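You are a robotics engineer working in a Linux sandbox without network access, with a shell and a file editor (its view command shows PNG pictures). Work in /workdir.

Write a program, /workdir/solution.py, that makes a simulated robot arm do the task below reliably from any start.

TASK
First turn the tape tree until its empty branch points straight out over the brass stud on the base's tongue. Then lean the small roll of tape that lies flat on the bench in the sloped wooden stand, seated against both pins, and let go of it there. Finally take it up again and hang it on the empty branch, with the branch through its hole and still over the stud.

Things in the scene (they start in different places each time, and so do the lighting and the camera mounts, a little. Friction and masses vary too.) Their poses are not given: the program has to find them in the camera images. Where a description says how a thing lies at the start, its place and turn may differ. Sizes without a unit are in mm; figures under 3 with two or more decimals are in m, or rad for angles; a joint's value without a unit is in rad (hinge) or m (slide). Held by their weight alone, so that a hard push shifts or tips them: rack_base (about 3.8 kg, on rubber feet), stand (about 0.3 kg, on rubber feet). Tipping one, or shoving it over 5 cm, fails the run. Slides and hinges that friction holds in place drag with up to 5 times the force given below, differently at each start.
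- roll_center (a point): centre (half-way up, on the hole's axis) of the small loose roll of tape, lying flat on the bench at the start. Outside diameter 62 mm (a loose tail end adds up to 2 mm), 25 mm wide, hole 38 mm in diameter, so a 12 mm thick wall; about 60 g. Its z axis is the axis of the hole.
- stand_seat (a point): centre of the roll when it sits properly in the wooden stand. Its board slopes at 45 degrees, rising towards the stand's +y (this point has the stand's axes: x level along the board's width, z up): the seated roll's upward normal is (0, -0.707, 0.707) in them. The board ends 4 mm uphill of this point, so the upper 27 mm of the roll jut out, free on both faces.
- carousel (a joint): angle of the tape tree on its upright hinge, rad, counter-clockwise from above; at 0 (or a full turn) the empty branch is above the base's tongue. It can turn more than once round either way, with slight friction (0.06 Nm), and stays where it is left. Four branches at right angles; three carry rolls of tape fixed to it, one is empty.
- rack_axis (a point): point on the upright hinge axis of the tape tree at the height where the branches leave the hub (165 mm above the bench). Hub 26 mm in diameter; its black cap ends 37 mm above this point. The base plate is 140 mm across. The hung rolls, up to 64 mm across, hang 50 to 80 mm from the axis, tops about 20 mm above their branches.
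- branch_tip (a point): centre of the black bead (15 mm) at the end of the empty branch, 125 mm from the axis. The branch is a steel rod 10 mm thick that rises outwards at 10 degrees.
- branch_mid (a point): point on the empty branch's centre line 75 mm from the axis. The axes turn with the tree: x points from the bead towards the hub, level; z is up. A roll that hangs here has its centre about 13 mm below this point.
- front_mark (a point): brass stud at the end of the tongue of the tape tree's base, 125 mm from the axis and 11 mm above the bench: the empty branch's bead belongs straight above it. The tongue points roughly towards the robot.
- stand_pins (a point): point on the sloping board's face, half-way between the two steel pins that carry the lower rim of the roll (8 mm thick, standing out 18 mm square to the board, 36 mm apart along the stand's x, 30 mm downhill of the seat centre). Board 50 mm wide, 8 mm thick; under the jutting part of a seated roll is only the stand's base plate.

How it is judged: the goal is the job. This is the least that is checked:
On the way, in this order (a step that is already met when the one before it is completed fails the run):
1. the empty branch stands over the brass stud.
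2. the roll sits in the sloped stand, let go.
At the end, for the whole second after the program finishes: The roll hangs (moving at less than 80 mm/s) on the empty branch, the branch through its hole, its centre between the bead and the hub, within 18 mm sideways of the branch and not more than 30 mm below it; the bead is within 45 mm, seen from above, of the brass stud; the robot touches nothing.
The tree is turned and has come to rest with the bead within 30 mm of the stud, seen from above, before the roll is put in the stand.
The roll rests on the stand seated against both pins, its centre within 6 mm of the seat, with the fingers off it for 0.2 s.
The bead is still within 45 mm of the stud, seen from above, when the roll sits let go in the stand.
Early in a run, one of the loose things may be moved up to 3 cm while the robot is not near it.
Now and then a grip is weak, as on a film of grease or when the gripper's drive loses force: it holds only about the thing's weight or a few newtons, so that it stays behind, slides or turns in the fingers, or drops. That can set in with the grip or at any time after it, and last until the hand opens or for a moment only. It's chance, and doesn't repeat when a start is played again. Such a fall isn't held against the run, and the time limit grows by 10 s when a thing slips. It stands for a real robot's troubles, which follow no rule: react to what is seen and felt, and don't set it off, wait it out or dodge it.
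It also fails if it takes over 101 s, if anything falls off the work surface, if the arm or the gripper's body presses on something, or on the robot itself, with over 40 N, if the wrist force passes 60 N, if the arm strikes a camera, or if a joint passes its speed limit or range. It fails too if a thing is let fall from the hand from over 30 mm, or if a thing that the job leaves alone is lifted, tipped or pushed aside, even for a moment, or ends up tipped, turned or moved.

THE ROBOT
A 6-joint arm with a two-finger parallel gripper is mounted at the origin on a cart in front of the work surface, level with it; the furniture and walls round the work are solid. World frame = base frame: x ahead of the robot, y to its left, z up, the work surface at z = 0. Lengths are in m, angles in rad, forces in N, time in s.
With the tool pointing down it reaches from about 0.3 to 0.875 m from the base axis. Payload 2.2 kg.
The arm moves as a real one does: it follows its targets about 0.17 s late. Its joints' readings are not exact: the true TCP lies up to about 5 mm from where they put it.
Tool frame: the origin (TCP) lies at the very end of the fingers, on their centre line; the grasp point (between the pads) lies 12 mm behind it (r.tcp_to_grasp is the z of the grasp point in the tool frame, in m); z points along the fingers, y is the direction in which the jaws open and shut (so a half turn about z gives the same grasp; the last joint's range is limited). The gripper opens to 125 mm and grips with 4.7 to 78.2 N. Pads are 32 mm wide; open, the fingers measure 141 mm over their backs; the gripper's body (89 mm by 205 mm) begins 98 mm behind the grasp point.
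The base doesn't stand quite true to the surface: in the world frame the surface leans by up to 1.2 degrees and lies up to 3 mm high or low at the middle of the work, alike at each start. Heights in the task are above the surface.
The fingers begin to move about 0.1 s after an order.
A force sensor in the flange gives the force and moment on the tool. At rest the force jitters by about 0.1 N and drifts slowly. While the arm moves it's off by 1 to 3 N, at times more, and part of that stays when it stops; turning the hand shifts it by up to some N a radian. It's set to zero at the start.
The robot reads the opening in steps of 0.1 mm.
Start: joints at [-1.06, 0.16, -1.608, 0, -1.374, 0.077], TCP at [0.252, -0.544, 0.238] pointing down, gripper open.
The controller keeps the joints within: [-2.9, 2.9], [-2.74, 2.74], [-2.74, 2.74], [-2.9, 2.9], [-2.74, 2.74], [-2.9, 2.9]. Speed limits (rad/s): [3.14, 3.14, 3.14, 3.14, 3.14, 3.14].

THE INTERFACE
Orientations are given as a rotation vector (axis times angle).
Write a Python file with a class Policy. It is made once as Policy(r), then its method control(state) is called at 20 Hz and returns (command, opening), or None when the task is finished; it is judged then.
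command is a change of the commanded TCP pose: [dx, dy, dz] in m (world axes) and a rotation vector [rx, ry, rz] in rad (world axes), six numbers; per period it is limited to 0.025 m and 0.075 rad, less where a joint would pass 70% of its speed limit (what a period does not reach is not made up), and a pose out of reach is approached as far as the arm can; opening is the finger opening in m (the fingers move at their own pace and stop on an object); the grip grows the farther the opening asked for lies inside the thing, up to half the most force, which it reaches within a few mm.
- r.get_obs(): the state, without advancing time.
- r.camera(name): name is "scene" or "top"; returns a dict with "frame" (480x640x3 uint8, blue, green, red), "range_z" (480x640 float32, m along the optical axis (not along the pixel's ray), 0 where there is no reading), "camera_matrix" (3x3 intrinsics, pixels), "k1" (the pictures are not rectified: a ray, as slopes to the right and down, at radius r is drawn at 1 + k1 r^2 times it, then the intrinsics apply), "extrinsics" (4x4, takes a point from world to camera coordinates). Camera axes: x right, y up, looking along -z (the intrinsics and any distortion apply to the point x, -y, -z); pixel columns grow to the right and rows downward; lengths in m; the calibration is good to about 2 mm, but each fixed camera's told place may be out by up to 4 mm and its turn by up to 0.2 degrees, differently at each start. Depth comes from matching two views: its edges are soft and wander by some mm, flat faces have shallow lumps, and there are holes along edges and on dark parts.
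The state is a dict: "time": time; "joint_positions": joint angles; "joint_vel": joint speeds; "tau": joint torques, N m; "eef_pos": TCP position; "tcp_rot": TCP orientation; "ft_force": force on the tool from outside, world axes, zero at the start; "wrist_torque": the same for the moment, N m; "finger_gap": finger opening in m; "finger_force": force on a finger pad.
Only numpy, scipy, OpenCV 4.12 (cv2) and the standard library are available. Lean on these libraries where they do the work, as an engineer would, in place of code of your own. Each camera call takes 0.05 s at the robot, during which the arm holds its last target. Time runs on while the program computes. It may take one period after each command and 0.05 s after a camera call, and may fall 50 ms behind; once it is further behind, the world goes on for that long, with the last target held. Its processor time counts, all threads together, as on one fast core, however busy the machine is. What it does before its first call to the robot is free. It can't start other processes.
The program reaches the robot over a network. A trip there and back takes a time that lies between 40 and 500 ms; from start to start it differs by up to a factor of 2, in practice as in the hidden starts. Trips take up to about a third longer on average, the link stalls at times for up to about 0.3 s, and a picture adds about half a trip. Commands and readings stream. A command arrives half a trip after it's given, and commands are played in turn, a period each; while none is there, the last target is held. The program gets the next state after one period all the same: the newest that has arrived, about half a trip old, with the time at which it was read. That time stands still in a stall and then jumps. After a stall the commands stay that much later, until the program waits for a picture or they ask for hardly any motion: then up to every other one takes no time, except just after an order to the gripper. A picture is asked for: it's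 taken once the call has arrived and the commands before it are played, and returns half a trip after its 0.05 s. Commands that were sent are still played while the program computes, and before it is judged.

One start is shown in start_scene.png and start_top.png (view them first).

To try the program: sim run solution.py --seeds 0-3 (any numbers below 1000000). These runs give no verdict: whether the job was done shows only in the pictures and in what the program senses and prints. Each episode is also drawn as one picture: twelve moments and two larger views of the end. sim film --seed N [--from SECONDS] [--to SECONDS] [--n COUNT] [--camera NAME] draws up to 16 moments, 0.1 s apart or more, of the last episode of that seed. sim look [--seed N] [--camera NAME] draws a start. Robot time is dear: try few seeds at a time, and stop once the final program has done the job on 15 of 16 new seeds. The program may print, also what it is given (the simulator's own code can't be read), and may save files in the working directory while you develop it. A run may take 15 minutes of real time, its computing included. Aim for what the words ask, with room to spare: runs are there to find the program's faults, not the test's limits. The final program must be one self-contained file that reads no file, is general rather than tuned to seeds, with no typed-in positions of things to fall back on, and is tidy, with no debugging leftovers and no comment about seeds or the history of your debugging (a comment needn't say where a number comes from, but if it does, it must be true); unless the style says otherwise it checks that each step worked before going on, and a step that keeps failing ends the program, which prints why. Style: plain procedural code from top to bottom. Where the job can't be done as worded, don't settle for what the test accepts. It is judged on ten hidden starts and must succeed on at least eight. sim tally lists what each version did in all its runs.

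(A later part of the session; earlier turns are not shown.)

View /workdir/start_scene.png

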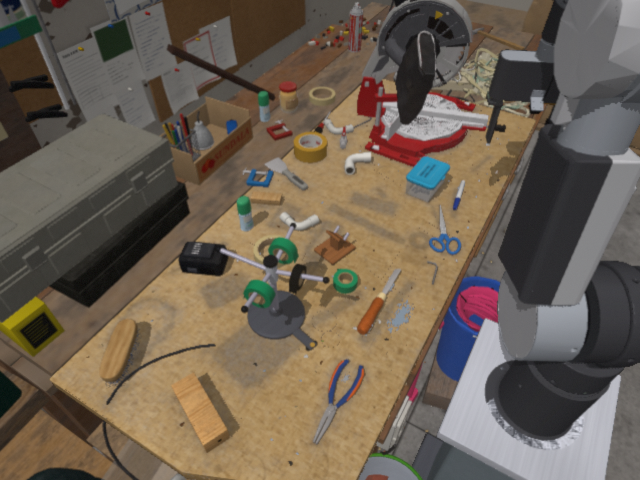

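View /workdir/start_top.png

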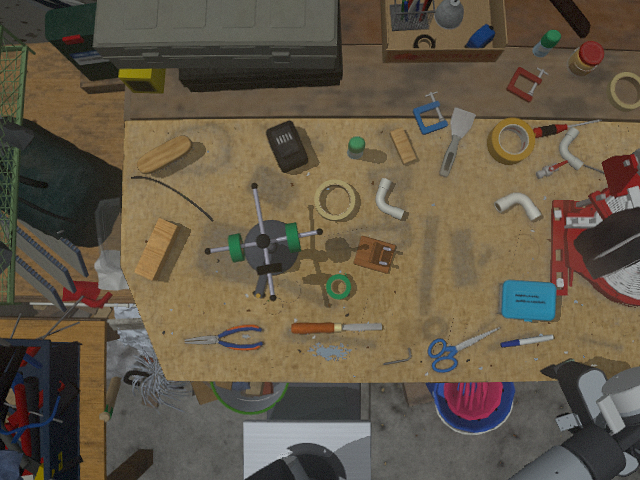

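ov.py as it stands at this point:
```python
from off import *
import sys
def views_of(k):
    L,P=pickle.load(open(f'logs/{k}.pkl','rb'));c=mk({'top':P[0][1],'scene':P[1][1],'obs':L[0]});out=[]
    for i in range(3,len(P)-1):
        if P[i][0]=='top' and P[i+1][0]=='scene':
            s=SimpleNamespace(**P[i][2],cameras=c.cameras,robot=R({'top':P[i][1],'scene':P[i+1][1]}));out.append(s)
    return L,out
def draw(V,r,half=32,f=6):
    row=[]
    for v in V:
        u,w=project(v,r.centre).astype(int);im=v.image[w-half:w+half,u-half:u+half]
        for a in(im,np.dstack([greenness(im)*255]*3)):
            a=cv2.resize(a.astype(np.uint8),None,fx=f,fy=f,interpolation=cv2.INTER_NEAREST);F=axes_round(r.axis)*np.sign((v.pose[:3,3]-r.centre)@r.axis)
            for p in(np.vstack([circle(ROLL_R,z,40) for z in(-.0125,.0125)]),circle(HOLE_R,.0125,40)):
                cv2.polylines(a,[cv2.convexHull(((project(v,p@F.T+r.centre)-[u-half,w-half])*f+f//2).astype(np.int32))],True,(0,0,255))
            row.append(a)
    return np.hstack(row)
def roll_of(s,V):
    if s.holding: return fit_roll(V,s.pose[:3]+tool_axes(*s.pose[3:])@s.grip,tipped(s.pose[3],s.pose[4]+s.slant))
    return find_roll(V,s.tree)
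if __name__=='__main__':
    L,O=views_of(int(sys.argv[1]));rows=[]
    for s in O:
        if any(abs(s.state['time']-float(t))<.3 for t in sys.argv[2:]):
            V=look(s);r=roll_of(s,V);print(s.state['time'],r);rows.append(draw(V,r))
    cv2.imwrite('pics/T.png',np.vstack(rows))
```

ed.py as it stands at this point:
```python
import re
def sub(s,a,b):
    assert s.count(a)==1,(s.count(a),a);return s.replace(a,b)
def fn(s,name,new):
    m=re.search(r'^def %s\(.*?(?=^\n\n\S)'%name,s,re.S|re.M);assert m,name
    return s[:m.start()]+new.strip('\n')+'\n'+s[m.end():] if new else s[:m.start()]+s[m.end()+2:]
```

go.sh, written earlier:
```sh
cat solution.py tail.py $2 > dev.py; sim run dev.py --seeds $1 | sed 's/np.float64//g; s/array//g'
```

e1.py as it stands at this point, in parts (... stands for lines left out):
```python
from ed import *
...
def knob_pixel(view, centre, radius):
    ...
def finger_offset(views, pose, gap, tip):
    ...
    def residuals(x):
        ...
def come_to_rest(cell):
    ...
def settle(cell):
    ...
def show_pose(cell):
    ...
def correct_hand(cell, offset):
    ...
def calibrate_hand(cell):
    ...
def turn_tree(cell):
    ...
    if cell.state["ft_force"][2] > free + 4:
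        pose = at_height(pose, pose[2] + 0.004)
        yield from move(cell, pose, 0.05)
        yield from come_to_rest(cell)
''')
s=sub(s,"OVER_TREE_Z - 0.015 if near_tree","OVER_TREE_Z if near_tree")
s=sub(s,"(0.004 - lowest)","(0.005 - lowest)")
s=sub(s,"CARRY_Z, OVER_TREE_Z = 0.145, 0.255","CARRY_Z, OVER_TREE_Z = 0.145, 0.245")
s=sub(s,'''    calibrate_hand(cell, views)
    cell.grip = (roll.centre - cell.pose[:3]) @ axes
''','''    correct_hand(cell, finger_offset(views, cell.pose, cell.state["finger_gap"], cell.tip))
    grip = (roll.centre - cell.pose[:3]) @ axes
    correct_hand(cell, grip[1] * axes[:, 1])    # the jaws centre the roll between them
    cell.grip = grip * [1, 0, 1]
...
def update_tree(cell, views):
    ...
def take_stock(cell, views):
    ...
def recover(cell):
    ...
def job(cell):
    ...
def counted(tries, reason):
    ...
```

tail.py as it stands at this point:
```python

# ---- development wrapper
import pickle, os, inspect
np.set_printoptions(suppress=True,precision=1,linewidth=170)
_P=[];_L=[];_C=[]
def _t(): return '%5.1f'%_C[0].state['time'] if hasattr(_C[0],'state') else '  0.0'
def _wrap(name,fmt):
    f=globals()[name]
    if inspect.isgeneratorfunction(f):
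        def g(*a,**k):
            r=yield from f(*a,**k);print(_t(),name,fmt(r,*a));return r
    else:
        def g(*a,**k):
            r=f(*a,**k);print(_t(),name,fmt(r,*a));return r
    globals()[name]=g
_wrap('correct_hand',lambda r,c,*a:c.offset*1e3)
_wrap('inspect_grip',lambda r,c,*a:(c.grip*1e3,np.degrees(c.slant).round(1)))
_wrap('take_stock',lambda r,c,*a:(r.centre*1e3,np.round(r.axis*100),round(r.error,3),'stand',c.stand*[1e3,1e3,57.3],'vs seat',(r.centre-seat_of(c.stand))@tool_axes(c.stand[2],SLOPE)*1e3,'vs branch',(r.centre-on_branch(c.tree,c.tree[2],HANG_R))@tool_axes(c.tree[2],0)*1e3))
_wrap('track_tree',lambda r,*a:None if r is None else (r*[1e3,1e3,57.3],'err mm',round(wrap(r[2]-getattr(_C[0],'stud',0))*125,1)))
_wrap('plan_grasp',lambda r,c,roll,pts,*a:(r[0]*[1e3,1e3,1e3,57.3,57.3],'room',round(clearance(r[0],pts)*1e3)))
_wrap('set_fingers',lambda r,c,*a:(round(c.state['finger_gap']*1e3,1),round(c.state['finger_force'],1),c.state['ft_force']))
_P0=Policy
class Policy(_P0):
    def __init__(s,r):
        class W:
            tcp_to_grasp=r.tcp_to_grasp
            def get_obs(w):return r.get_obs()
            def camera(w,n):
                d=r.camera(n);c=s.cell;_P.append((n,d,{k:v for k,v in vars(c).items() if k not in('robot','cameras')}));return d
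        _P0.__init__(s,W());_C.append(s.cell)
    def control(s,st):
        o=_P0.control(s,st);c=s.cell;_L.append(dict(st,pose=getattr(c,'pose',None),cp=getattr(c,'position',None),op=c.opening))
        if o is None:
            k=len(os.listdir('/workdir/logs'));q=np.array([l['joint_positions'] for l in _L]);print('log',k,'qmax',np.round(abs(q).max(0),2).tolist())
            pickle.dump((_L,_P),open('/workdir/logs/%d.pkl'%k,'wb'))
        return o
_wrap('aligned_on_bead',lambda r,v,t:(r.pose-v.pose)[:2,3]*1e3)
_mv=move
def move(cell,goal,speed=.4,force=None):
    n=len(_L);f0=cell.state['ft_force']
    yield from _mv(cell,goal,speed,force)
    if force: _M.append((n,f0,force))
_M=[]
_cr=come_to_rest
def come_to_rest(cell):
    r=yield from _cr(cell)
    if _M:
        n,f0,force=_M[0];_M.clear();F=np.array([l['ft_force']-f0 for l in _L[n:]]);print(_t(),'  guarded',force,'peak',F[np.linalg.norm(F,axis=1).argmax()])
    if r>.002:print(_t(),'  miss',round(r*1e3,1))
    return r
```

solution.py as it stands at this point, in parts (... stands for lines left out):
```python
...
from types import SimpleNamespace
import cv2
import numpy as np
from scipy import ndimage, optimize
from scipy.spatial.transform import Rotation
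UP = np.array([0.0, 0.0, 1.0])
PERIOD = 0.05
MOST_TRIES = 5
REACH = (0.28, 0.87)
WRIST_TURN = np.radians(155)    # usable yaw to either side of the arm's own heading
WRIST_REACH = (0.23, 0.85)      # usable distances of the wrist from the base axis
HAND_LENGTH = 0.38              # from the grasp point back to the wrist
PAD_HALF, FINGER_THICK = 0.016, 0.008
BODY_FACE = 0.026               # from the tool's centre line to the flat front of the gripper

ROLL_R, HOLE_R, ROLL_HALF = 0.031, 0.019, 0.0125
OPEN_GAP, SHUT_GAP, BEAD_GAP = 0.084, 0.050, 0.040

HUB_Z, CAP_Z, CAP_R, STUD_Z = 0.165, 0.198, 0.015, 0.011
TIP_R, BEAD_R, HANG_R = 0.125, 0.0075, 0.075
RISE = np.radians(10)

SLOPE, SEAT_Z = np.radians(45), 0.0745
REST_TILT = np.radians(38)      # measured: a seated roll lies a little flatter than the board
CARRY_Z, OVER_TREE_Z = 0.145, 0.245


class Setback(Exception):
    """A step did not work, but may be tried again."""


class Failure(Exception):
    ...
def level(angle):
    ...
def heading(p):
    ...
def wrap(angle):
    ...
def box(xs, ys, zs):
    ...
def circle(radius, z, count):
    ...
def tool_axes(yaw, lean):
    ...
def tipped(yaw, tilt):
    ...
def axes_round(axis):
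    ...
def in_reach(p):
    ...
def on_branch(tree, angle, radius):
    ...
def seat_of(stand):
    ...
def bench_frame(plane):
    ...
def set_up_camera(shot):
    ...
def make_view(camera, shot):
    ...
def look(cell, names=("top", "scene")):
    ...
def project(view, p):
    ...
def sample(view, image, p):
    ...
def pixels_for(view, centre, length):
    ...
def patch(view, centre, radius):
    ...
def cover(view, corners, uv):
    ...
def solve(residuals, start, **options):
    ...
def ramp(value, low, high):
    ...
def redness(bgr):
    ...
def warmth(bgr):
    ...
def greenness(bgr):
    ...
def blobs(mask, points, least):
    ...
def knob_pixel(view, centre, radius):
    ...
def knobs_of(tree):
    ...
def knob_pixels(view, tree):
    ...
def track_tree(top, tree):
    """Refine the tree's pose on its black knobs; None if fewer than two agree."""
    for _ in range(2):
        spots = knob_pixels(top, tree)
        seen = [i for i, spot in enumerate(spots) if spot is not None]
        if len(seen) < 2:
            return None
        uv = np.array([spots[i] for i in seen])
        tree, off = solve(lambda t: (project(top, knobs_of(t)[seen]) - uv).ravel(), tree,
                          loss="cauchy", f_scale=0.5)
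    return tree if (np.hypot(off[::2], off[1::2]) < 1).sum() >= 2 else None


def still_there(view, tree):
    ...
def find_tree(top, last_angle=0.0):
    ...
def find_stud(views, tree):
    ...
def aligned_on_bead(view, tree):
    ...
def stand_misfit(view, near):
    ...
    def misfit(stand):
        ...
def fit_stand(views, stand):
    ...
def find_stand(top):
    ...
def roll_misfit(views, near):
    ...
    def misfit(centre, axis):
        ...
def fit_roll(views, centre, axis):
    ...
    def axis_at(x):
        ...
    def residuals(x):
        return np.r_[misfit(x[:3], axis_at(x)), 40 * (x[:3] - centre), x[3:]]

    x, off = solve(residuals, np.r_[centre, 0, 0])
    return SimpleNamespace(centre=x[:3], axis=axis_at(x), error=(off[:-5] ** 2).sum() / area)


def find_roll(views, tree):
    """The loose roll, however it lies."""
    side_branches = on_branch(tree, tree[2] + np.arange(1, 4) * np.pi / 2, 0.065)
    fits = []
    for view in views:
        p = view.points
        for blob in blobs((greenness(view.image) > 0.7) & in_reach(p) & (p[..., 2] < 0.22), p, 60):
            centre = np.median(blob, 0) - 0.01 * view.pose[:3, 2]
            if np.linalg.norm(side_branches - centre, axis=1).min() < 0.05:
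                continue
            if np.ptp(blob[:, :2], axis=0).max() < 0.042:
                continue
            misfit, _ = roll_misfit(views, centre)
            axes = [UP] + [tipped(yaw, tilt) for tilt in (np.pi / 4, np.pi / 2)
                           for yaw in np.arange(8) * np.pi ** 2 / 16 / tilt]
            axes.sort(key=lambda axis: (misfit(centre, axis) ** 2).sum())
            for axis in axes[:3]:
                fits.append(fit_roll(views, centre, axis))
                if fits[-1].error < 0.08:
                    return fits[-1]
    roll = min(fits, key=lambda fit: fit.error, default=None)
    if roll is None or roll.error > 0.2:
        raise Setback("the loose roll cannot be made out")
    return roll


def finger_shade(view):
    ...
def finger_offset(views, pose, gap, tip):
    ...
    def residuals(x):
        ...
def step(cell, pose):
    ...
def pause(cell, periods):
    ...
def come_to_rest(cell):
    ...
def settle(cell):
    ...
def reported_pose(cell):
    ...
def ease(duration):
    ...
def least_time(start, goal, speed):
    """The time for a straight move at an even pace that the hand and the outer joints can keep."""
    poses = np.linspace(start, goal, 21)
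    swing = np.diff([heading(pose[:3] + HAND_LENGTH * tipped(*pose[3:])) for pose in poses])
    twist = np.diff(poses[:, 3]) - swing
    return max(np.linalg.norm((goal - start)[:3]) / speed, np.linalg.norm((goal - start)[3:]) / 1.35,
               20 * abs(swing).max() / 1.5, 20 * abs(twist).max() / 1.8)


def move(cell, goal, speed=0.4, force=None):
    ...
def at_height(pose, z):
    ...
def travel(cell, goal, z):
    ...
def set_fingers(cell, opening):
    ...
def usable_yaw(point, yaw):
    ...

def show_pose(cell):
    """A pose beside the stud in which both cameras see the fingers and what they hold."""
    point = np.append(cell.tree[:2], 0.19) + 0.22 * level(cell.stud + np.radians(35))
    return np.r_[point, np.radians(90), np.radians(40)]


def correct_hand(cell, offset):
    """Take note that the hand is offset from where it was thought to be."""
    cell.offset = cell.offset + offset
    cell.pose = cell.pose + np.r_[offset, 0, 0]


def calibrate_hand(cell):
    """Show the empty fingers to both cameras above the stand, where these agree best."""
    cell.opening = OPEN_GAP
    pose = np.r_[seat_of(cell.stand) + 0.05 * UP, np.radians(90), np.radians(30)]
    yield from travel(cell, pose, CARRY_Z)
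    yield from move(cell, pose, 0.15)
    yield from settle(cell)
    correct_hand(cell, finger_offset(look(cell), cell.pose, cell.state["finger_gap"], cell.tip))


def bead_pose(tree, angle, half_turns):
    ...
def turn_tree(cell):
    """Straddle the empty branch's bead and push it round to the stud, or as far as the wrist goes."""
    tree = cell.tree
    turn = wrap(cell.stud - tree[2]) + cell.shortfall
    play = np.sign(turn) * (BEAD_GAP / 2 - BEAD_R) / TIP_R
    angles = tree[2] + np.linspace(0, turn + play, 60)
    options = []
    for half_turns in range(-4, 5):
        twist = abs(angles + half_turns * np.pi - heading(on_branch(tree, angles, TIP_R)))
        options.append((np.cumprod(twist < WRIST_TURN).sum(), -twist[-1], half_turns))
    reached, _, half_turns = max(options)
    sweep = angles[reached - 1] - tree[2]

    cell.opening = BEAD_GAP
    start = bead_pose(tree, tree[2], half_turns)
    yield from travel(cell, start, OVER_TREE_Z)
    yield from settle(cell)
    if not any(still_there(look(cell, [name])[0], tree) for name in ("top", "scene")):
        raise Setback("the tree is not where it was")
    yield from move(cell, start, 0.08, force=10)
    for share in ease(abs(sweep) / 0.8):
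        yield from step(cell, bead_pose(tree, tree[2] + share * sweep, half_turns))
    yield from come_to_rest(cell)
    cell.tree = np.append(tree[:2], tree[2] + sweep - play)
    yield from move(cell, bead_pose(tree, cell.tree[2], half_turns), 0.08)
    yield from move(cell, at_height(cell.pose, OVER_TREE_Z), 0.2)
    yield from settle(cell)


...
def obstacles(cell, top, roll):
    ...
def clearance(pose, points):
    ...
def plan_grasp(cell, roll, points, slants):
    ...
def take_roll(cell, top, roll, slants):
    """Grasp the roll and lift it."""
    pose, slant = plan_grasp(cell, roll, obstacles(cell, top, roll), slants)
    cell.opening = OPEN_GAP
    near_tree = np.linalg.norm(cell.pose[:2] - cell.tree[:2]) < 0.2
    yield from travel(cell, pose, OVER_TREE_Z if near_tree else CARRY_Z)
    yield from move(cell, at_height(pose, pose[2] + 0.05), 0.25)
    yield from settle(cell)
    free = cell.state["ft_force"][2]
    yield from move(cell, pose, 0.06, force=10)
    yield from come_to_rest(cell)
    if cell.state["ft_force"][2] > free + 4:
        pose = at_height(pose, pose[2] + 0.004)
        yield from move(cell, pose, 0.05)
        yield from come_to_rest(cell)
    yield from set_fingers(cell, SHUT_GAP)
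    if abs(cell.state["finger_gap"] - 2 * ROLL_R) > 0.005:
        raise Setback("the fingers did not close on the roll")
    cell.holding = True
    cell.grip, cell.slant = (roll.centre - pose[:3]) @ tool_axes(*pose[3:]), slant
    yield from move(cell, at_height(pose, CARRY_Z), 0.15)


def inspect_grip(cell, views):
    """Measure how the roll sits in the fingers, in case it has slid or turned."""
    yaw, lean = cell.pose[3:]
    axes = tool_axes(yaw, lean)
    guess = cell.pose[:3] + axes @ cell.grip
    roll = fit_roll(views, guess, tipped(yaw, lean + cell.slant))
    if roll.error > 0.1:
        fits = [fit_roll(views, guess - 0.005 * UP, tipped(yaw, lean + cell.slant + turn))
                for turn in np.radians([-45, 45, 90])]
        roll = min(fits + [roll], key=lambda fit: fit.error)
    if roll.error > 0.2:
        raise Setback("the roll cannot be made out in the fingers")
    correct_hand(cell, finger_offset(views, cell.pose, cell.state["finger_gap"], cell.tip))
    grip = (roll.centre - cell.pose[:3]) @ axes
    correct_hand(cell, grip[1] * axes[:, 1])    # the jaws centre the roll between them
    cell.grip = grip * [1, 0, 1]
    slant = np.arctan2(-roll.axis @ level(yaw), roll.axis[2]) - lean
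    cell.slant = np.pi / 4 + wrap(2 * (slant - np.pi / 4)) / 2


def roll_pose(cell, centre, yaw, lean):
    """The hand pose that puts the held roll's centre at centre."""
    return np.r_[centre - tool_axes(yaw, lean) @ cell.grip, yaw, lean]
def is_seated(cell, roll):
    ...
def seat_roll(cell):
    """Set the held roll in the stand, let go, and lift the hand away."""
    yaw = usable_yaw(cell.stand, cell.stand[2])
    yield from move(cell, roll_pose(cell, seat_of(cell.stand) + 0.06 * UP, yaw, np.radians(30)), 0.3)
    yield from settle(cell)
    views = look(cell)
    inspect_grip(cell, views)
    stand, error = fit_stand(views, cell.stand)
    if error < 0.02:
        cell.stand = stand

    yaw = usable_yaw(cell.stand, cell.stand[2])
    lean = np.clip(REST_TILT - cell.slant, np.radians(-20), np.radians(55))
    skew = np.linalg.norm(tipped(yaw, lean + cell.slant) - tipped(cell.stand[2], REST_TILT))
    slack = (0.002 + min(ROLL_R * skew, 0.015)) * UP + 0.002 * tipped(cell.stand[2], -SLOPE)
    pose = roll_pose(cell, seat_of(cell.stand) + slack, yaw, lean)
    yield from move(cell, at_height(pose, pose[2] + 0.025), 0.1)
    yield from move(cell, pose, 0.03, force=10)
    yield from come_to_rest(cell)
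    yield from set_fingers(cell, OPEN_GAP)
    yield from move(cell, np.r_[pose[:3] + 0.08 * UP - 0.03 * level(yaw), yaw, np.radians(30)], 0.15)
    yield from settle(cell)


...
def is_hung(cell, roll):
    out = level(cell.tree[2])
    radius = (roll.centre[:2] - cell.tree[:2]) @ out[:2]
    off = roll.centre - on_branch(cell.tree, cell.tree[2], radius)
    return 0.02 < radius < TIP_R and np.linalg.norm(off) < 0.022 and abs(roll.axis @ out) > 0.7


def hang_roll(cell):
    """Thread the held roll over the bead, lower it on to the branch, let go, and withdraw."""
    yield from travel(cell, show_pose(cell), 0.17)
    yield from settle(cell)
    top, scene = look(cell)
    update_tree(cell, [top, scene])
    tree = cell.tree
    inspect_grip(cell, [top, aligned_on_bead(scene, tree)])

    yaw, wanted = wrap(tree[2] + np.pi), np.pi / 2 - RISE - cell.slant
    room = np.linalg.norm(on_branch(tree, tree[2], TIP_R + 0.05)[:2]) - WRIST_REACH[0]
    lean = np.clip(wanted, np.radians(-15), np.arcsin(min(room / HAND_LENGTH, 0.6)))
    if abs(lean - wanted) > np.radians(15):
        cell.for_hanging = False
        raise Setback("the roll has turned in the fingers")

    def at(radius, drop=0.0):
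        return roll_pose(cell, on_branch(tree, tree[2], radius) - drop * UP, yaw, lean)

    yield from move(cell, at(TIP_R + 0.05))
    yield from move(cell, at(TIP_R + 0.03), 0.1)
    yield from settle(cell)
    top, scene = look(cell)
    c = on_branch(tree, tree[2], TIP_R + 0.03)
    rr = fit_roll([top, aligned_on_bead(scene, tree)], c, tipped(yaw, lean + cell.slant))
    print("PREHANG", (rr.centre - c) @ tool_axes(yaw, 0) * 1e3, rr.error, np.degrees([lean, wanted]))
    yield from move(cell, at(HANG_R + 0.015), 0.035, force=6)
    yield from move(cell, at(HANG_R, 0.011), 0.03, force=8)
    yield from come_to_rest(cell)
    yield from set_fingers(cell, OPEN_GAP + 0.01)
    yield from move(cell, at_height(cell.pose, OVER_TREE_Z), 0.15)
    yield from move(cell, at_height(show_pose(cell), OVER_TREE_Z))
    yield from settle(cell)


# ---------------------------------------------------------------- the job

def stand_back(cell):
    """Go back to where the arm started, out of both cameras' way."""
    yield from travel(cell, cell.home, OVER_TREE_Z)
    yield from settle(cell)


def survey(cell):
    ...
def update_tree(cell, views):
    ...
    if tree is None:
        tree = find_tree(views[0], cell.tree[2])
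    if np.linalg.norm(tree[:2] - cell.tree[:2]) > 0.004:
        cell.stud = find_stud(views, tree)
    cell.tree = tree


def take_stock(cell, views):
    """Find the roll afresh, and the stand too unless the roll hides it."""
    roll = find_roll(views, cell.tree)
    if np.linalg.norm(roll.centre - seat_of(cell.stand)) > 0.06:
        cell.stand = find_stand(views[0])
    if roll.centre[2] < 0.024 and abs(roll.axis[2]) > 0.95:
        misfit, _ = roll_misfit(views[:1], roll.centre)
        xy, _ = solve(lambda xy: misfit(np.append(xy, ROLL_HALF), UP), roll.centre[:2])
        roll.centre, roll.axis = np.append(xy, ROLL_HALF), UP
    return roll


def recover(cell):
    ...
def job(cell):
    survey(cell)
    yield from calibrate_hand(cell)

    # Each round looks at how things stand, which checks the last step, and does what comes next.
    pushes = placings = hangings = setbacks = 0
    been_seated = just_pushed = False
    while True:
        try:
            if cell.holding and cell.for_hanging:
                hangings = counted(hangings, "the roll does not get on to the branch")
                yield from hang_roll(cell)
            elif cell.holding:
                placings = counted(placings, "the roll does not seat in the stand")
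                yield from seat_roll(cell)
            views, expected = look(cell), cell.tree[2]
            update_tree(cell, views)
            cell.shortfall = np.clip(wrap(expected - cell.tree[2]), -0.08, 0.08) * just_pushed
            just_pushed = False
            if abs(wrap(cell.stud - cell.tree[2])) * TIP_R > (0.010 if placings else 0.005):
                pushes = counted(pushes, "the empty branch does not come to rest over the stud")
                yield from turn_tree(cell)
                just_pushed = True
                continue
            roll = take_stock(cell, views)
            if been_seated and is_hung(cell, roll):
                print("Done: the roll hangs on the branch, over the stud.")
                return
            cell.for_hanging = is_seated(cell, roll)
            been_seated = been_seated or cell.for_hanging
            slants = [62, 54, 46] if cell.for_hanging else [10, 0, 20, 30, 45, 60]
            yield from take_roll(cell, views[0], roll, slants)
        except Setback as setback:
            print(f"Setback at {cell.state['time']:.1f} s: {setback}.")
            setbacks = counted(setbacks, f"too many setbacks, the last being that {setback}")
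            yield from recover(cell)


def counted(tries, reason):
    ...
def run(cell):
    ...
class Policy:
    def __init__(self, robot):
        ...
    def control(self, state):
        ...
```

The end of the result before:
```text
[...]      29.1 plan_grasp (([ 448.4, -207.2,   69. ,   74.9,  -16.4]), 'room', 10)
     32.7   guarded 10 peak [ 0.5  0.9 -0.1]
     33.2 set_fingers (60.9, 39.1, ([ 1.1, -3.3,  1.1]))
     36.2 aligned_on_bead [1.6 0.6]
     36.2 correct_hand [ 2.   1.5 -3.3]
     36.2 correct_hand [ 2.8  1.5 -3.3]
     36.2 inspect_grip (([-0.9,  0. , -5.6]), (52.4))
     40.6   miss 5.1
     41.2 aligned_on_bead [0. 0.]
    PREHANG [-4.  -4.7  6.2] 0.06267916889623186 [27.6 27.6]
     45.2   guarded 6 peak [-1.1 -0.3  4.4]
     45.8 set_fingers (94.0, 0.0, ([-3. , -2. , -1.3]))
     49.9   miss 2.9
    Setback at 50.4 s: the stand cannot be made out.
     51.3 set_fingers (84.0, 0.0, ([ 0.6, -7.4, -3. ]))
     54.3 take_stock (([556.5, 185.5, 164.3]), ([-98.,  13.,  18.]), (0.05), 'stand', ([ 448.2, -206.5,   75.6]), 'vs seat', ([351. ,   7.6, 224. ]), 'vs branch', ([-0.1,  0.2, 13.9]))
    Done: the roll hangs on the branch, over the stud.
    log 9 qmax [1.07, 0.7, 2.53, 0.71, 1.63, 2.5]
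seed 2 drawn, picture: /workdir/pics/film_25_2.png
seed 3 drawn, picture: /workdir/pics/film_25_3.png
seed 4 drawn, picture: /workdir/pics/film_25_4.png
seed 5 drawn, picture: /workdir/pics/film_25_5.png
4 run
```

```bash
cd /workdir; cat > o4.py <<'E'
from ov import *
rows=[]
for k,t in[(8,42.3),(11,58.5),(10,41.7),(9,41.)]:
    L,O=views_of(k);s=min(O,key=lambda s:abs(s.state['time']-t));V=look(s);V[1]=aligned_on_bead(V[1],s.tree);r=roll_of(s,V);rows.append(draw(V,r,48,4))
L,O=views_of(11)
for s in O[:3]:
    V=look(s);print(s.state['time'],s.tree,[[None if q is None else (q-project(v,p)).round(1) for p,q in zip(knobs_of(s.tree),knob_pixels(v,s.tree))] for v in V])
    if 8<s.state['time']<10:
        rows.append(np.hstack([cv2.resize(v.image[(c:=project(v,np.append(s.tree[:2],.18)).astype(int))[1]-50:c[1]+50,c[0]-96:c[0]+96],None,fx=4,fy=4) for v in V]).astype(np.uint8))
cv2.imwrite('pics/T.png',np.vstack(rows))
E
OMP_NUM_THREADS=1 python3 o4.py
```

View /workdir/pics/T.png

```text
4.9333 [0.5597 0.1886 6.036 ] [[array([-1.8,  0.1]), array([6.3, 4.3]), None, array([-2.8,  2.8]), array([-6.7, -0. ])], [None, array([6.7, 4.7]), array([-7.3, -0.8]), array([8.8, 3.2]), array([8.7, 5.7])]]
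4.9333 [0.5597 0.1886 6.036 ] [[array([-2.8,  1.2]), array([6.3, 4.3]), array([2.5, 1.1]), array([-3.1,  2.3]), array([-6.7,  0.1])], [None, array([7.4, 4.7]), array([-7.3, -0.8]), array([8.8, 3.2]), array([8.7, 5.7])]]
9.1083 [0.5591 0.1883 6.0838] [[array([2. , 7.1]), None, array([-0.6, -0. ]), None, array([-0.5,  8.5])], [None, array([6. , 2.9]), None, array([9.8, 3.9]), array([8.3, 5. ])]]
```

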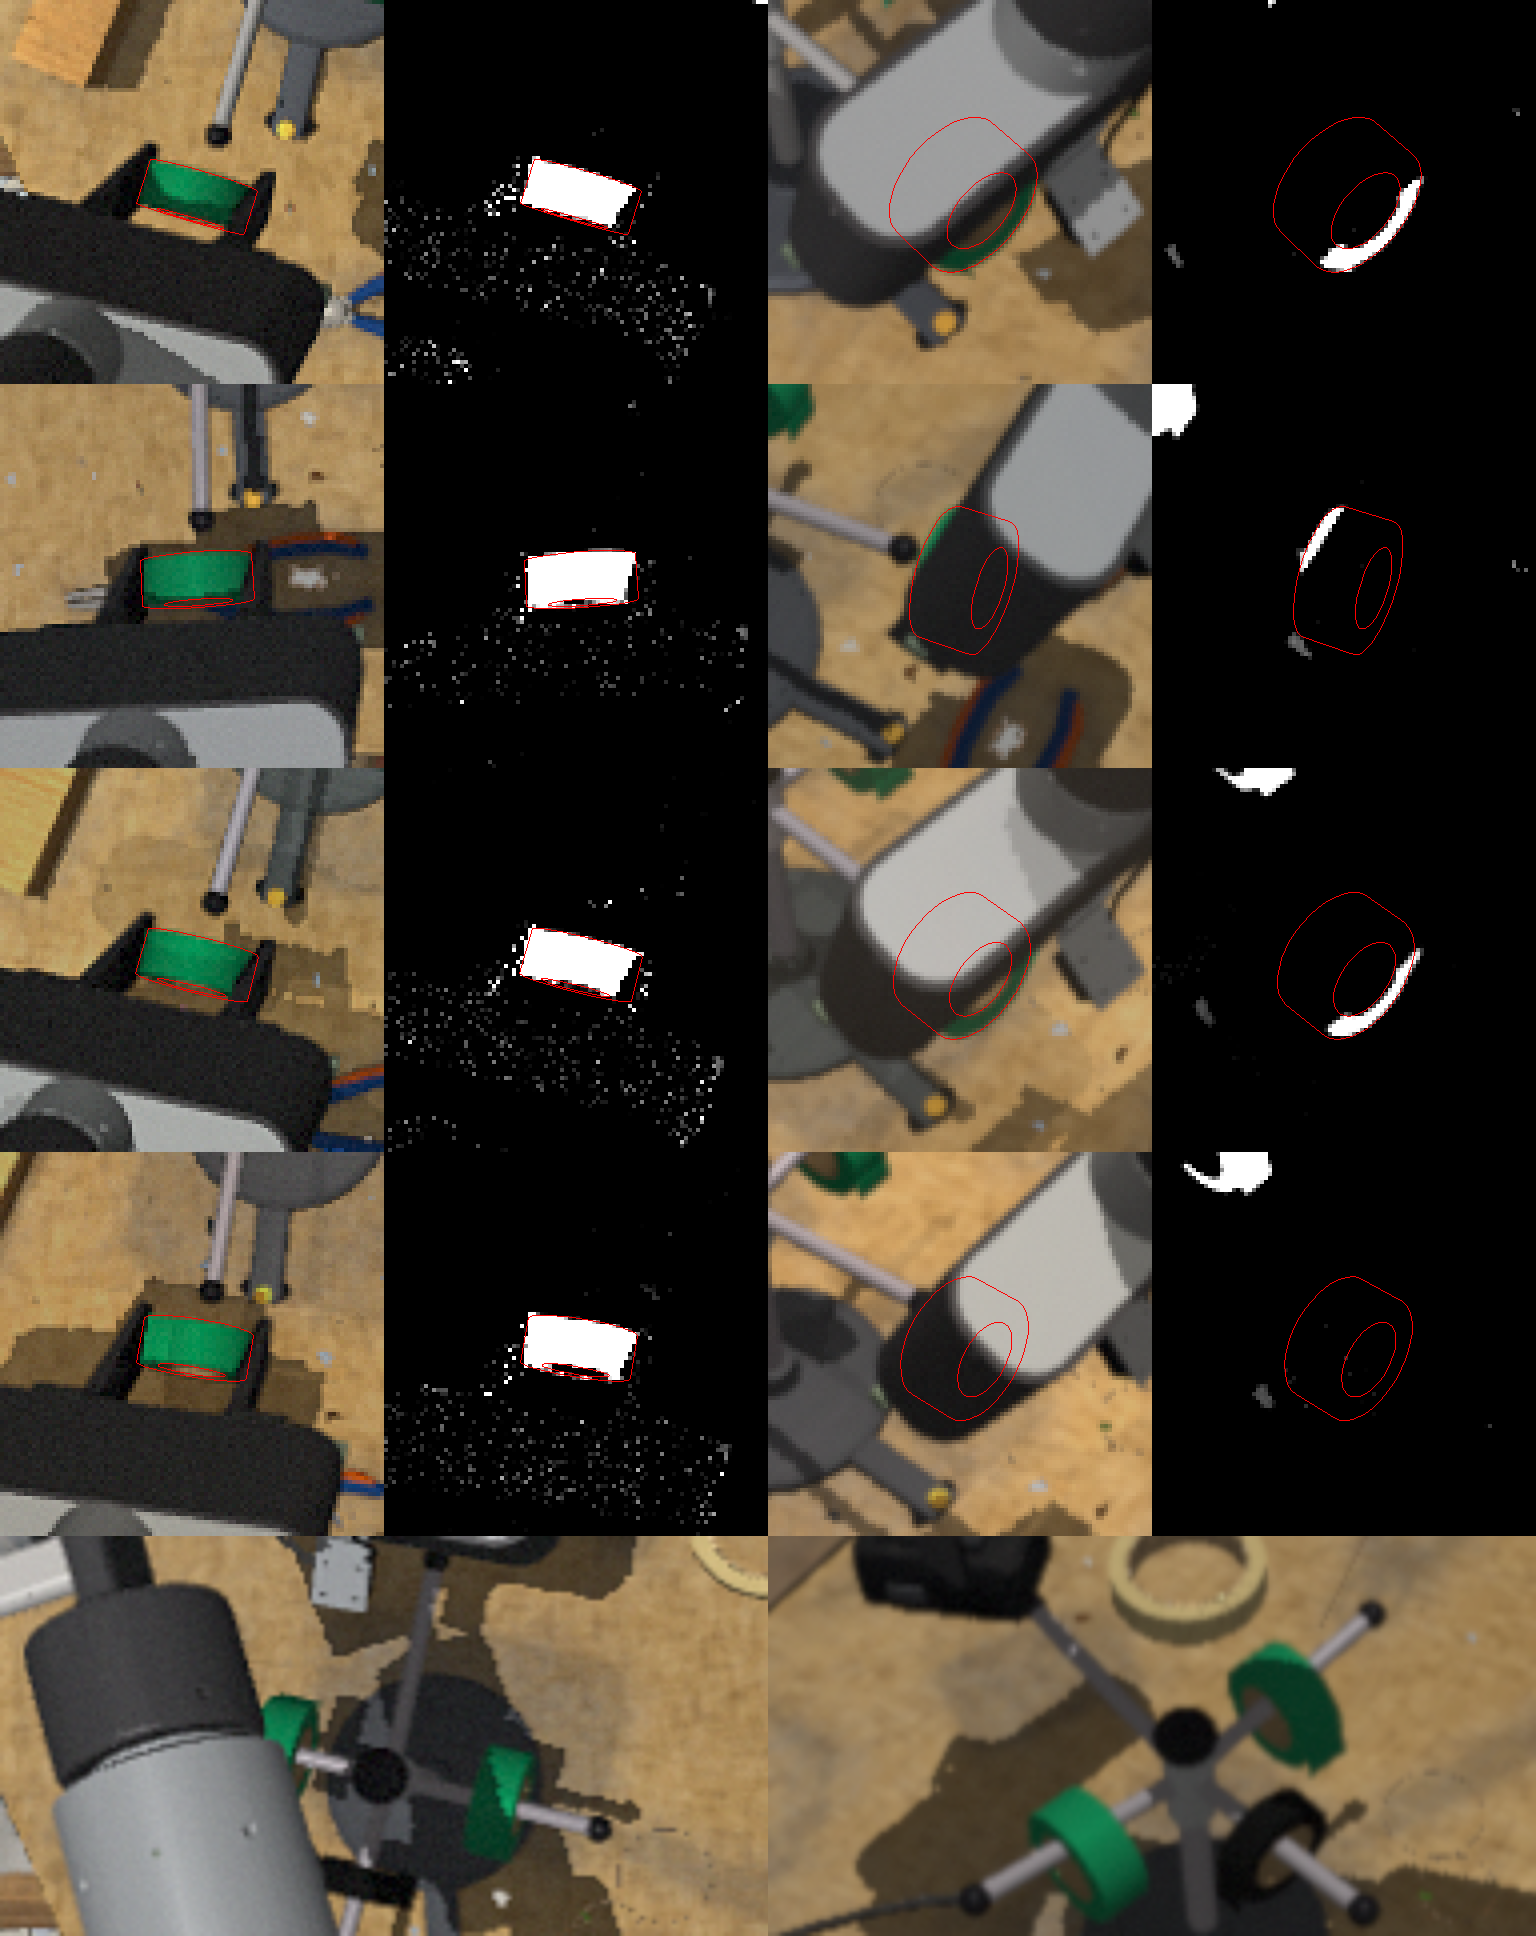

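```bash
cd /workdir; cat > o5.py <<'E'
from ov import *
def rim(v,r):
    _,col,p=patch(v,r.centre,.04);q=p[greenness(col)>.9]-r.centre;al=q@r.axis;rad=q-al[:,None]*r.axis
    to=v.pose[:3,3]-r.centre;to-=(to@r.axis)*r.axis;to/=np.linalg.norm(to)
    side=rad@np.cross(to,r.axis);m=(abs(al)<.007)&(abs(side)<.016)
    return m.sum(),np.median(rad[m]@to-np.sqrt(ROLL_R**2-side[m]**2))*1e3
for k in [1,2,5,6,7,8,9,10,11]:
    L,O=views_of(k)
    for s in O:
        if s.holding and s.pose[2]>.17:
            V=look(s);V[1]=aligned_on_bead(V[1],s.tree);r=roll_of(s,V);n,d=rim(V[0],r)
            print(k,round(s.state['time']),'show' if s.pose[3]>1.4 else 'pre ',n,round(d,1), '' if s.pose[3]>1.4 else ('z vs plan',round((r.centre[2]-on_branch(s.tree,s.tree[2],.155)[2])*1e3+d,1)))
E
OMP_NUM_THREADS=1 python3 o5.py
```

```text
1 39 show 103 1.0 
1 62 show 89 -2.4 
2 41 show 95 -2.1 
2 64 show 98 -0.7 
5 38 show 92 -1.5 
6 39 show 105 -3.6 
7 36 show 81 -1.4 
8 37 show 95 -3.6 
8 42 pre  93 -7.0 ('z vs plan', np.float64(-5.0))
9 36 show 93 -1.2 
9 41 pre  87 1.7 ('z vs plan', np.float64(-4.6))
10 38 show 100 -2.8 
10 42 pre  92 0.9 ('z vs plan', np.float64(-1.6))
11 55 show 90 -1.6 
11 59 pre  91 -1.9 ('z vs plan', np.float64(-1.1))
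```

```bash
cd /workdir; cat > e6.py <<'E'
from ed import *
s=open('solution.py').read()
s=fn(s,'aligned_on_bead','');s=fn(s,'show_pose','');s=fn(s,'correct_hand','')
s=sub(s,"    correct_hand(cell, finger_offset(look(cell), cell.pose, cell.state[\"finger_gap\"], cell.tip))\n","""    cell.offset = finger_offset(look(cell), cell.pose, cell.state["finger_gap"], cell.tip)
    cell.pose = cell.pose + np.r_[cell.offset, 0, 0]
""")
s=sub(s,"None if fewer than two agree","None if fewer than three agree")
s=sub(s,"if len(seen) < 2:","if len(seen) < 3:");s=sub(s,"< 1).sum() >= 2 else","< 1).sum() >= 3 else")
s=sub(s,'''def find_roll(''','''def ranged_on_rim(top, roll):
    """The centre of an upright roll, its distance from the camera taken from the depth of its rim."""
    _, colours, points = patch(top, roll.centre, 0.04)
    sight = top.pose[:3, 3] - roll.centre
    sight /= np.linalg.norm(sight)
    side = np.cross(sight, roll.axis)
    side /= np.linalg.norm(side)
    p = (points[greenness(colours) > 0.9] - roll.centre) @ np.c_[roll.axis, side, np.cross(roll.axis, side)]
    p = p[(abs(p) < [0.007, 0.016, 0.07]).all(1)]
    if len(p) < 30:
        return roll.centre
    return roll.centre + (np.median(p[:, 2] - np.sqrt(ROLL_R ** 2 - p[:, 1] ** 2)) + RIM_BLUR) * sight


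def find_roll(''')
s=sub(s,"OPEN_GAP, SHUT_GAP","RIM_BLUR = 0.0018               # measured: how much too low the blurred depth puts the rim\nOPEN_GAP, SHUT_GAP")
s=fn(s,'travel','''
def travel(cell, goal):
    """Rise, then cross to above goal: low where the tree is out of the way, else over it."""
    path = np.linspace(cell.pose, goal, 30)
    beads = knobs_of(cell.tree)[:, :2]
    rods = np.linspace(beads[4], beads[:4], 6).reshape(-1, 1, 2)
    margin = 0.085 if abs(path[:, 4]).max() < np.radians(32) else 0.25
    z = CARRY_Z if np.linalg.norm(path[:, :2] - rods, axis=2).min() > margin else OVER_TREE_Z
    if cell.pose[2] < z - 0.005:
        yield from move(cell, at_height(cell.pose, z), 0.25)
    yield from move(cell, at_height(goal, max(z, goal[2])))
''')
s=sub(s,"travel(cell, pose, CARRY_Z)\n    yield from move(cell, pose, 0.15)\n","travel(cell, pose)\n    yield from move(cell, pose, 0.15)\n")
s=sub(s,"travel(cell, start, OVER_TREE_Z)","travel(cell, start)")
s=sub(s,"travel(cell, cell.home, OVER_TREE_Z)","travel(cell, cell.home)")
s=sub(s,'''    near_tree = np.linalg.norm(cell.pose[:2] - cell.tree[:2]) < 0.2
    yield from travel(cell, pose, OVER_TREE_Z if near_tree else CARRY_Z)
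''','''    yield from travel(cell, pose)
''')
s=sub(s,"    yield from move(cell, at_height(pose, CARRY_Z), 0.15)\n","    yield from move(cell, at_height(pose, max(CARRY_Z, pose[2] + 0.03)), 0.15)\n")
s=sub(s,"0.145, 0.245","0.145, 0.25")
s=sub(s,"abs(swing).max() / 1.5","abs(swing).max() / 1.15")
s=fn(s,'inspect_grip','''
def inspect_grip(cell, views):
    """Measure where the held roll is, which takes in any sliding or turning in the fingers."""
    yaw, lean = cell.pose[3:]
    axes = tool_axes(yaw, lean)
    guess = cell.pose[:3] + axes @ cell.grip
    roll = fit_roll(views, guess, tipped(yaw, lean + cell.slant))
    if roll.error > 0.12:
        fits = [fit_roll(views, guess - 0.005 * UP, tipped(yaw, lean + cell.slant + turn))
                for turn in np.radians([-45, 45, 90])]
        roll = min(fits + [roll], key=lambda fit: fit.error)
    if roll.error > 0.25:
        raise Setback("the roll cannot be made out in the fingers")
    centre = roll.centre if len(views) > 1 else ranged_on_rim(views[0], roll)
    cell.grip = (centre - cell.pose[:3]) @ axes
    slant = np.arctan2(-roll.axis @ level(yaw), roll.axis[2]) - lean
    cell.slant = np.pi / 4 + wrap(2 * (slant - np.pi / 4)) / 2
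''')
s=sub(s,'''    yield from move(cell, roll_pose(cell, seat_of(cell.stand) + 0.06 * UP, yaw, np.radians(30)), 0.3)
''','''    above = np.r_[cell.stand[:2], CARRY_Z, yaw, np.radians(30)]
    yield from travel(cell, above)
    if cell.pose[2] > CARRY_Z:
        yield from move(cell, above, 0.25)
''')
s=fn(s,'hang_roll','''
def hang_roll(cell):
    """Thread the held roll over the bead, lower it on to the branch, let go, and withdraw."""
    tree, clear = cell.tree, TIP_R + 0.045
    yaw = wrap(tree[2] + np.pi)
    room = np.linalg.norm(on_branch(tree, tree[2], clear)[:2]) - WRIST_REACH[0]
    steepest = np.arcsin(np.clip(room / HAND_LENGTH, 0.3, 0.55))

    def at(radius, lean, drop=0.0):
        return roll_pose(cell, on_branch(tree, tree[2], radius) - drop * UP, yaw, lean)

    # Leaning the hand back lets the top camera see the roll and the bead together.
    ready = at(clear, np.clip(np.pi / 2 - RISE - cell.slant, 0.3, steepest))
    if np.linalg.norm(ready[:3] - cell.pose[:3]) > 0.08:
        corner = on_branch(tree, tree[2] + np.radians(35), 0.235)
        yield from travel(cell, np.r_[corner[:2], ready[2], (cell.pose[3] + yaw) / 2, 0])
    yield from move(cell, ready, 0.3)
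    yield from settle(cell)
    views = look(cell, ["top"])
    update_tree(cell, views)
    inspect_grip(cell, views)

    tree, wanted = cell.tree, np.pi / 2 - RISE - cell.slant
    yaw, lean = wrap(tree[2] + np.pi), np.clip(wanted, np.radians(-15), steepest)
    if abs(lean - wanted) > np.radians(15):
        cell.for_hanging = False
        raise Setback("the roll has turned in the fingers")
    yield from move(cell, at(clear - 0.01, lean), 0.08)
    yield from move(cell, at(HANG_R + 0.015, lean), 0.04, force=6)
    yield from move(cell, at(HANG_R, lean, 0.010), 0.04)
    yield from come_to_rest(cell)
    yield from set_fingers(cell, OPEN_GAP + 0.01)
    yield from move(cell, at_height(cell.pose, OVER_TREE_Z), 0.15)
    yield from move(cell, at_height(ready, OVER_TREE_Z), 0.2)
    yield from settle(cell)
''')
s=fn(s,'take_stock','''
def locate_roll(cell, views):
    """Find the roll, and sharpen its position if it lies flat or hangs."""
    roll = find_roll(views, cell.tree)
    if roll.centre[2] < 0.024 and abs(roll.axis[2]) > 0.95:
        misfit, _ = roll_misfit(views[:1], roll.centre)
        xy, _ = solve(lambda xy: misfit(np.append(xy, ROLL_HALF), UP), roll.centre[:2])
        roll.centre, roll.axis = np.append(xy, ROLL_HALF), UP
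    elif roll.centre[2] > 0.12:
        roll.centre = ranged_on_rim(views[0], roll)
    return roll
''')
s=sub(s,"roll = take_stock(cell, views)","roll = locate_roll(cell, views)")
s=sub(s,'''            cell.for_hanging = is_seated''','''            if np.linalg.norm(roll.centre - seat_of(cell.stand)) > 0.06:
                cell.stand = find_stand(views[0])
            cell.for_hanging = is_seated''')
s=sub(s,"[10, 0, 20, 30, 45, 60]","[10, 0, 20, 30, 45, 60]")
open('solution.py','w').write(s)
E
python3 e6.py; sed -i "s/_wrap('correct_hand'/_wrap('calibrate_hand'/; /aligned_on_bead/d; s/take_stock/locate_roll/" tail.py; sed -i 's/take_stock/locate_roll/' off.py;  bash go.sh 3,6,7,8
```

```text
seed 3: ran (45.95 s, 0.48 s of it while the program computed)
  peaks (forces smoothed over 0.04 s; joint_speed as a share of its limit): {'wrist_N': 2.77, 'joint_speed': 0.55}
  printed:
      0.0 track_tree (([559.7, 188.6,  75.8]), 'err mm', (165.5))
      4.6   miss 4.3
      4.9 calibrate_hand [ 4.3 -2.6 -3. ]
      4.9 track_tree None
      4.9 track_tree (([539.6, 189. ,  75.8]), 'err mm', (-234.2))
     14.6   guarded 10 peak [-1.8  2.5  1.5]
     16.2 track_tree (([539.9, 188.3, 182.7]), 'err mm', (-1.4))
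     16.2 locate_roll (([432.5, -93.2,  12.5]), ([  0.,   0., 100.]), (0.051), 'stand', ([ 542.5, -262.2,   71. ]), 'vs seat', ([  43.7, -159.1,  131.4]), 'vs branch', ([  45.3, -276.3,  165.7]))
     16.2 plan_grasp (([432.9, -91.6,  22.1,  75. , -10. ]), 'room', 21)
     21.1   guarded 10 peak [-0.5  1.3 -0.3]
     21.6 set_fingers (61.0, 39.1, ([-2.6, -1. ,  1. ]))
     24.5 inspect_grip (([ 0.8, -1. ,  9.6]), (5.8))
     27.1   guarded 10 peak [1.2 0.3 0.7]
     27.7 set_fingers (84.0, 0.0, ([-2.3, -1.7, -0.9]))
     28.9 track_tree (([539.7, 189.2, 182.5]), 'err mm', (-1.8))
     28.9 locate_roll (([ 542.8, -261.5,   74.7]), ([-21., -56.,  80.]), (0.041), 'stand', ([ 542.3, -262.3,   70.9]), 'vs seat', ([0.7, 0.2, 0.5]), 'vs branch', ([ -58.7, -450.5,  103.5]))
     28.9 plan_grasp (([ 541.9, -263.9,   69.2,   69.3,  -25. ]), 'room', 24)
     32.6   guarded 10 peak [ 0.2  0.7 -1.6]
     33.1 set_fingers (61.3, 39.0, ([-1.3, -0.2,  1.1]))
     37.1 track_tree (([539.8, 189.2, 182.5]), 'err mm', (-1.8))
     37.1 inspect_grip (([-4. , -3.2, -7.3]), (61.8))
     41.2   guarded 6 peak [-1.7  0.2 -0.3]
     41.8 set_fingers (94.0, 0.0, ([-1.7,  0.1, -0.6]))
     44.0 track_tree (([539.7, 189.2, 182.5]), 'err mm', (-1.9))
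     44.0 locate_roll (([468.7, 185.8, 164.6]), ([-99.,  -5.,  16.]), (0.044), 'stand', ([ 542.3, -262.3,   70.9]), 'vs seat', ([ 346. , -216.4,  218.6]), 'vs branch', ([-4. , -0.3, 13.6]))
    Done: the roll hangs on the branch, over the stud.
    log 13 qmax [1.06, 0.64, 2.44, 0.54, 1.69, 2.58]
seed 6: ran (44.69 s, 0.53 s of it while the program computed)
  peaks (forces smoothed over 0.04 s; joint_speed as a share of its limit): {'wrist_N': 2.59, 'joint_speed': 0.63}
  printed:
      0.0 track_tree (([598.1,  83.7,  55.3]), 'err mm', (120.5))
      4.7   miss 4.3
      5.0 calibrate_hand [4.5 0.2 1.4]
      5.0 track_tree None
      5.0 track_tree (([580.4,  74.4,  55.3]), 'err mm', (-262.8))
     12.4   guarded 10 peak [3.6 1.7 0.8]
     14.0 track_tree (([580.5,  74.4, 175.7]), 'err mm', (-0.3))
     14.0 locate_roll (([ 487.8, -115.6,   12.5]), ([  0.,   0., 100.]), (0.048), 'stand', ([ 648.7, -220.3,  110.8]), 'vs seat', ([  65.7, -113.3,  153.4]), 'vs branch', ([   3.2, -196.4,  165.7]))
     14.0 plan_grasp (([ 489. , -114.4,   22.1,   45. ,  -10. ]), 'room', 22)
     18.7   guarded 10 peak [ 0.4 -1.2  0.9]
     19.2 set_fingers (60.9, 39.1, ([-5.4, -3.3,  1.3]))
     22.4 inspect_grip (([ 1.2, -0.4, 10.5]), (10.5))
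     25.1   guarded 10 peak [-0.1  1.3  1.1]
     25.7 set_fingers (84.0, 0.0, ([-3.3, -5.5, -0.9]))
     27.1 track_tree (([580.8,  73.7, 175.9]), 'err mm', (0.2))
     27.1 locate_roll (([ 648.5, -219.3,   74.8]), ([ 22., -57.,  79.]), (0.041), 'stand', ([ 648.9, -220.5,  110.8]), 'vs seat', ([1.1, 0. , 0.7]), 'vs branch', ([-163.5, -287.3,  103.5]))
     27.1 plan_grasp (([ 649.3, -221.6,   69.3,  111.1,  -24.3]), 'room', 32)
     30.8   guarded 10 peak [-0.  -0.2 -1.4]
     31.4 set_fingers (61.1, 39.1, ([-3.3, -5.9,  1.9]))
     35.6 track_tree (([580.7,  74. , 175.8]), 'err mm', (0.0))
     35.6 inspect_grip (([-5.5, -1.6, -3.5]), (62.7))
     39.8   guarded 6 peak [-1.5  0.8  1.3]
     40.5 set_fingers (94.0, 0.0, ([-3.9, -0.6, -0.6]))
     42.7 track_tree (([580.7,  73.8, 175.9]), 'err mm', (0.1))
     42.7 locate_roll (([534.8,  78.2, 159.2]), ([-98.,   7.,  17.]), (0.125), 'stand', ([ 648.9, -220.5,  110.8]), 'vs seat', ([286. ,  -0.4, 166.2]), 'vs branch', ([-28.9,   1.1,  19. ]))
    Done: the roll hangs on the branch, over the stud.
    log 12 qmax [1.06, 0.84, 2.44, 0.55, 1.79, 2.44]
seed 7: ran (46.08 s, 0.88 s of it while the program computed)
  peaks (forces smoothed over 0.04 s; joint_speed as a share of its limit): {'wrist_N': 3.59, 'joint_speed': 0.62}
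  printed:
      0.0 track_tree (([604.7, 180.9,  20.2]), 'err mm', (44.1))
      4.6   miss 4.3
      5.0 calibrate_hand [ 4.4  1.6 -3.4]
      5.0 track_tree (([604.7, 180.9, 290.3]), 'err mm', (261.5))
     13.8   guarded 10 peak [ 4.   3.5 -2.2]
     15.3 track_tree (([605.1, 180.6, 170.1]), 'err mm', (-0.6))
     15.3 locate_roll (([ 559.6, -168.1,   12.5]), ([  0.,   0., 100.]), (0.057), 'stand', ([ 412.3, -168. ,   96.7]), 'vs seat', ([-56. , 146.4,  31.6]), 'vs branch', ([ -90. , -351.4,  165.7]))
     15.3 plan_grasp (([ 559.6, -166.4,   22.1,   90. ,  -10. ]), 'room', 36)
     20.6   guarded 10 peak [-0.5  1.9  1. ]
     21.1 set_fingers (60.9, 39.1, ([-4.5, -0.5,  1.4]))
     23.8 inspect_grip (([0.4, 0.7, 9.8]), (9.8))
     26.4   guarded 10 peak [-0.1  1.2  1.1]
     27.0 set_fingers (84.0, 0.0, ([-4.1, -2.5, -0.5]))
     28.3 track_tree (([605. , 180.7, 170.1]), 'err mm', (-0.7))
     28.3 locate_roll (([ 434.2, -158.9,   73.7]), ([  7., -60.,  80.]), (0.067), 'stand', ([ 435.3, -159.9,   96.9]), 'vs seat', ([ 0.2, -0.9,  1.3]), 'vs branch', ([  34.9, -363.9,  104.5]))
     28.3 plan_grasp (([ 434.5, -161.4,   68.2,   96.8,  -24.8]), 'room', 6)
     32.2   guarded 10 peak [ 0.1 -1.  -0.3]
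     32.7 set_fingers (61.2, 39.1, ([-4.2, -0.2,  1.1]))
     36.6 track_tree (([604.9, 180.6, 170.1]), 'err mm', (-0.7))
     36.6 inspect_grip (([-2.3, -2.6, -8.8]), (63.0))
     40.6   guarded 6 peak [-0.7 -0.3 -1.1]
     41.2 set_fingers (94.0, 0.0, ([-2.6,  0.8, -0.1]))
     43.6 track_tree (([605. , 180.7, 170.1]), 'err mm', (-0.7))
     43.6 locate_roll (([547.7, 193.1, 161.7]), ([ 97., -18., -18.]), (0.111), 'stand', ([ 435.3, -159.9,   96.9]), 'vs seat', ([299.9, 154.2, 176.5]), 'vs branch', ([-16.4,   2.4,  16.5]))
    Done: the roll hangs on the branch, over the stud.
    log 14 qmax [1.06, 0.41, 2.36, 0.56, 1.63, 2.43]
seed 8: ran (45.43 s, 0.7 s of it while the program computed)
  peaks (forces smoothed over 0.04 s; joint_speed as a share of its limit): {'wrist_N': 3.48, 'joint_speed': 0.56}
  printed:
      0.0 track_tree (([553.4, 236.1,  22.5]), 'err mm', (49.2))
      4.6   miss 4.3
      4.9 calibrate_hand [1.7 0.2 0.8]
      4.9 track_tree None
      4.9 track_tree (([569.9, 240.3,  22.5]), 'err mm', (-364.1))
     13.5   guarded 10 peak [  3.5 -10.4   0.1]
     15.1 track_tree (([569.4, 241.1, 189.2]), 'err mm', (-0.9))
     15.1 locate_roll (([ 408.7, -106.6,   12.5]), ([  0.,   0., 100.]), (0.058), 'stand', ([ 535. , -312. ,   87.6]), 'vs seat', ([  97.6, -134.7,  185.2]), 'vs branch', ([ 139.2, -317.6,  165.7]))
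     15.1 plan_grasp (([ 408.7, -104.9,   22.1,   90. ,  -10. ]), 'room', 20)
     20.1   guarded 10 peak [ 0.6 -0.6 -1. ]
     20.6 set_fingers (60.8, 39.1, ([6.1, 6.9, 0.6]))
     23.6 inspect_grip (([ 1.1, -0.1, 10.1]), (10.5))
     26.2   guarded 10 peak [1.  0.7 1.2]
     26.8 set_fingers (84.0, 0.0, ([6.9, 5.4, 0.9]))
     28.2 track_tree (([569.8, 241.1, 189.2]), 'err mm', (-0.9))
     28.2 locate_roll (([ 535.2, -311. ,   74.5]), ([ -3., -61.,  79.]), (0.04), 'stand', ([ 535.1, -311.9,   87.8]), 'vs seat', ([0.6, 0. , 0.6]), 'vs branch', ([  47.4, -539.5,  103.7]))
     28.2 plan_grasp (([ 535. , -313.5,   69. ,   86.9,  -24.1]), 'room', 33)
     32.0   guarded 10 peak [ 1.5 -0.2  0.7]
     32.5 set_fingers (61.1, 39.1, ([ 7.1,  7.3, -0.7]))
     36.5 track_tree (([569.8, 241.1, 189.2]), 'err mm', (-0.9))
     36.5 inspect_grip (([-3.7, -3.7, -8.7]), (62.4))
     40.6   guarded 6 peak [-0.5  1.  -1.6]
     41.2 set_fingers (94.0, 0.0, ([5.2, 0.1, 0.8]))
     43.4 track_tree (([569.9, 241. , 189.2]), 'err mm', (-0.9))
     43.4 locate_roll (([523.7, 233.4, 159.7]), ([-97., -14.,  19.]), (0.086), 'stand', ([ 535.1, -311.9,   87.8]), 'vs seat', ([445.3, -31.9, 324.7]), 'vs branch', ([-28.3,  -0.2,  18.5]))
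    Done: the roll hangs on the branch, over the stud.
    log 15 qmax [1.06, 0.6, 2.35, 0.54, 1.73, 2.36]
seed 3 drawn, picture: /workdir/pics/film_29_3.png
seed 6 drawn, picture: /workdir/pics/film_29_6.png
seed 7 drawn, picture: /workdir/pics/film_29_7.png
seed 8 drawn, picture: /workdir/pics/film_29_8.png
4 run
```

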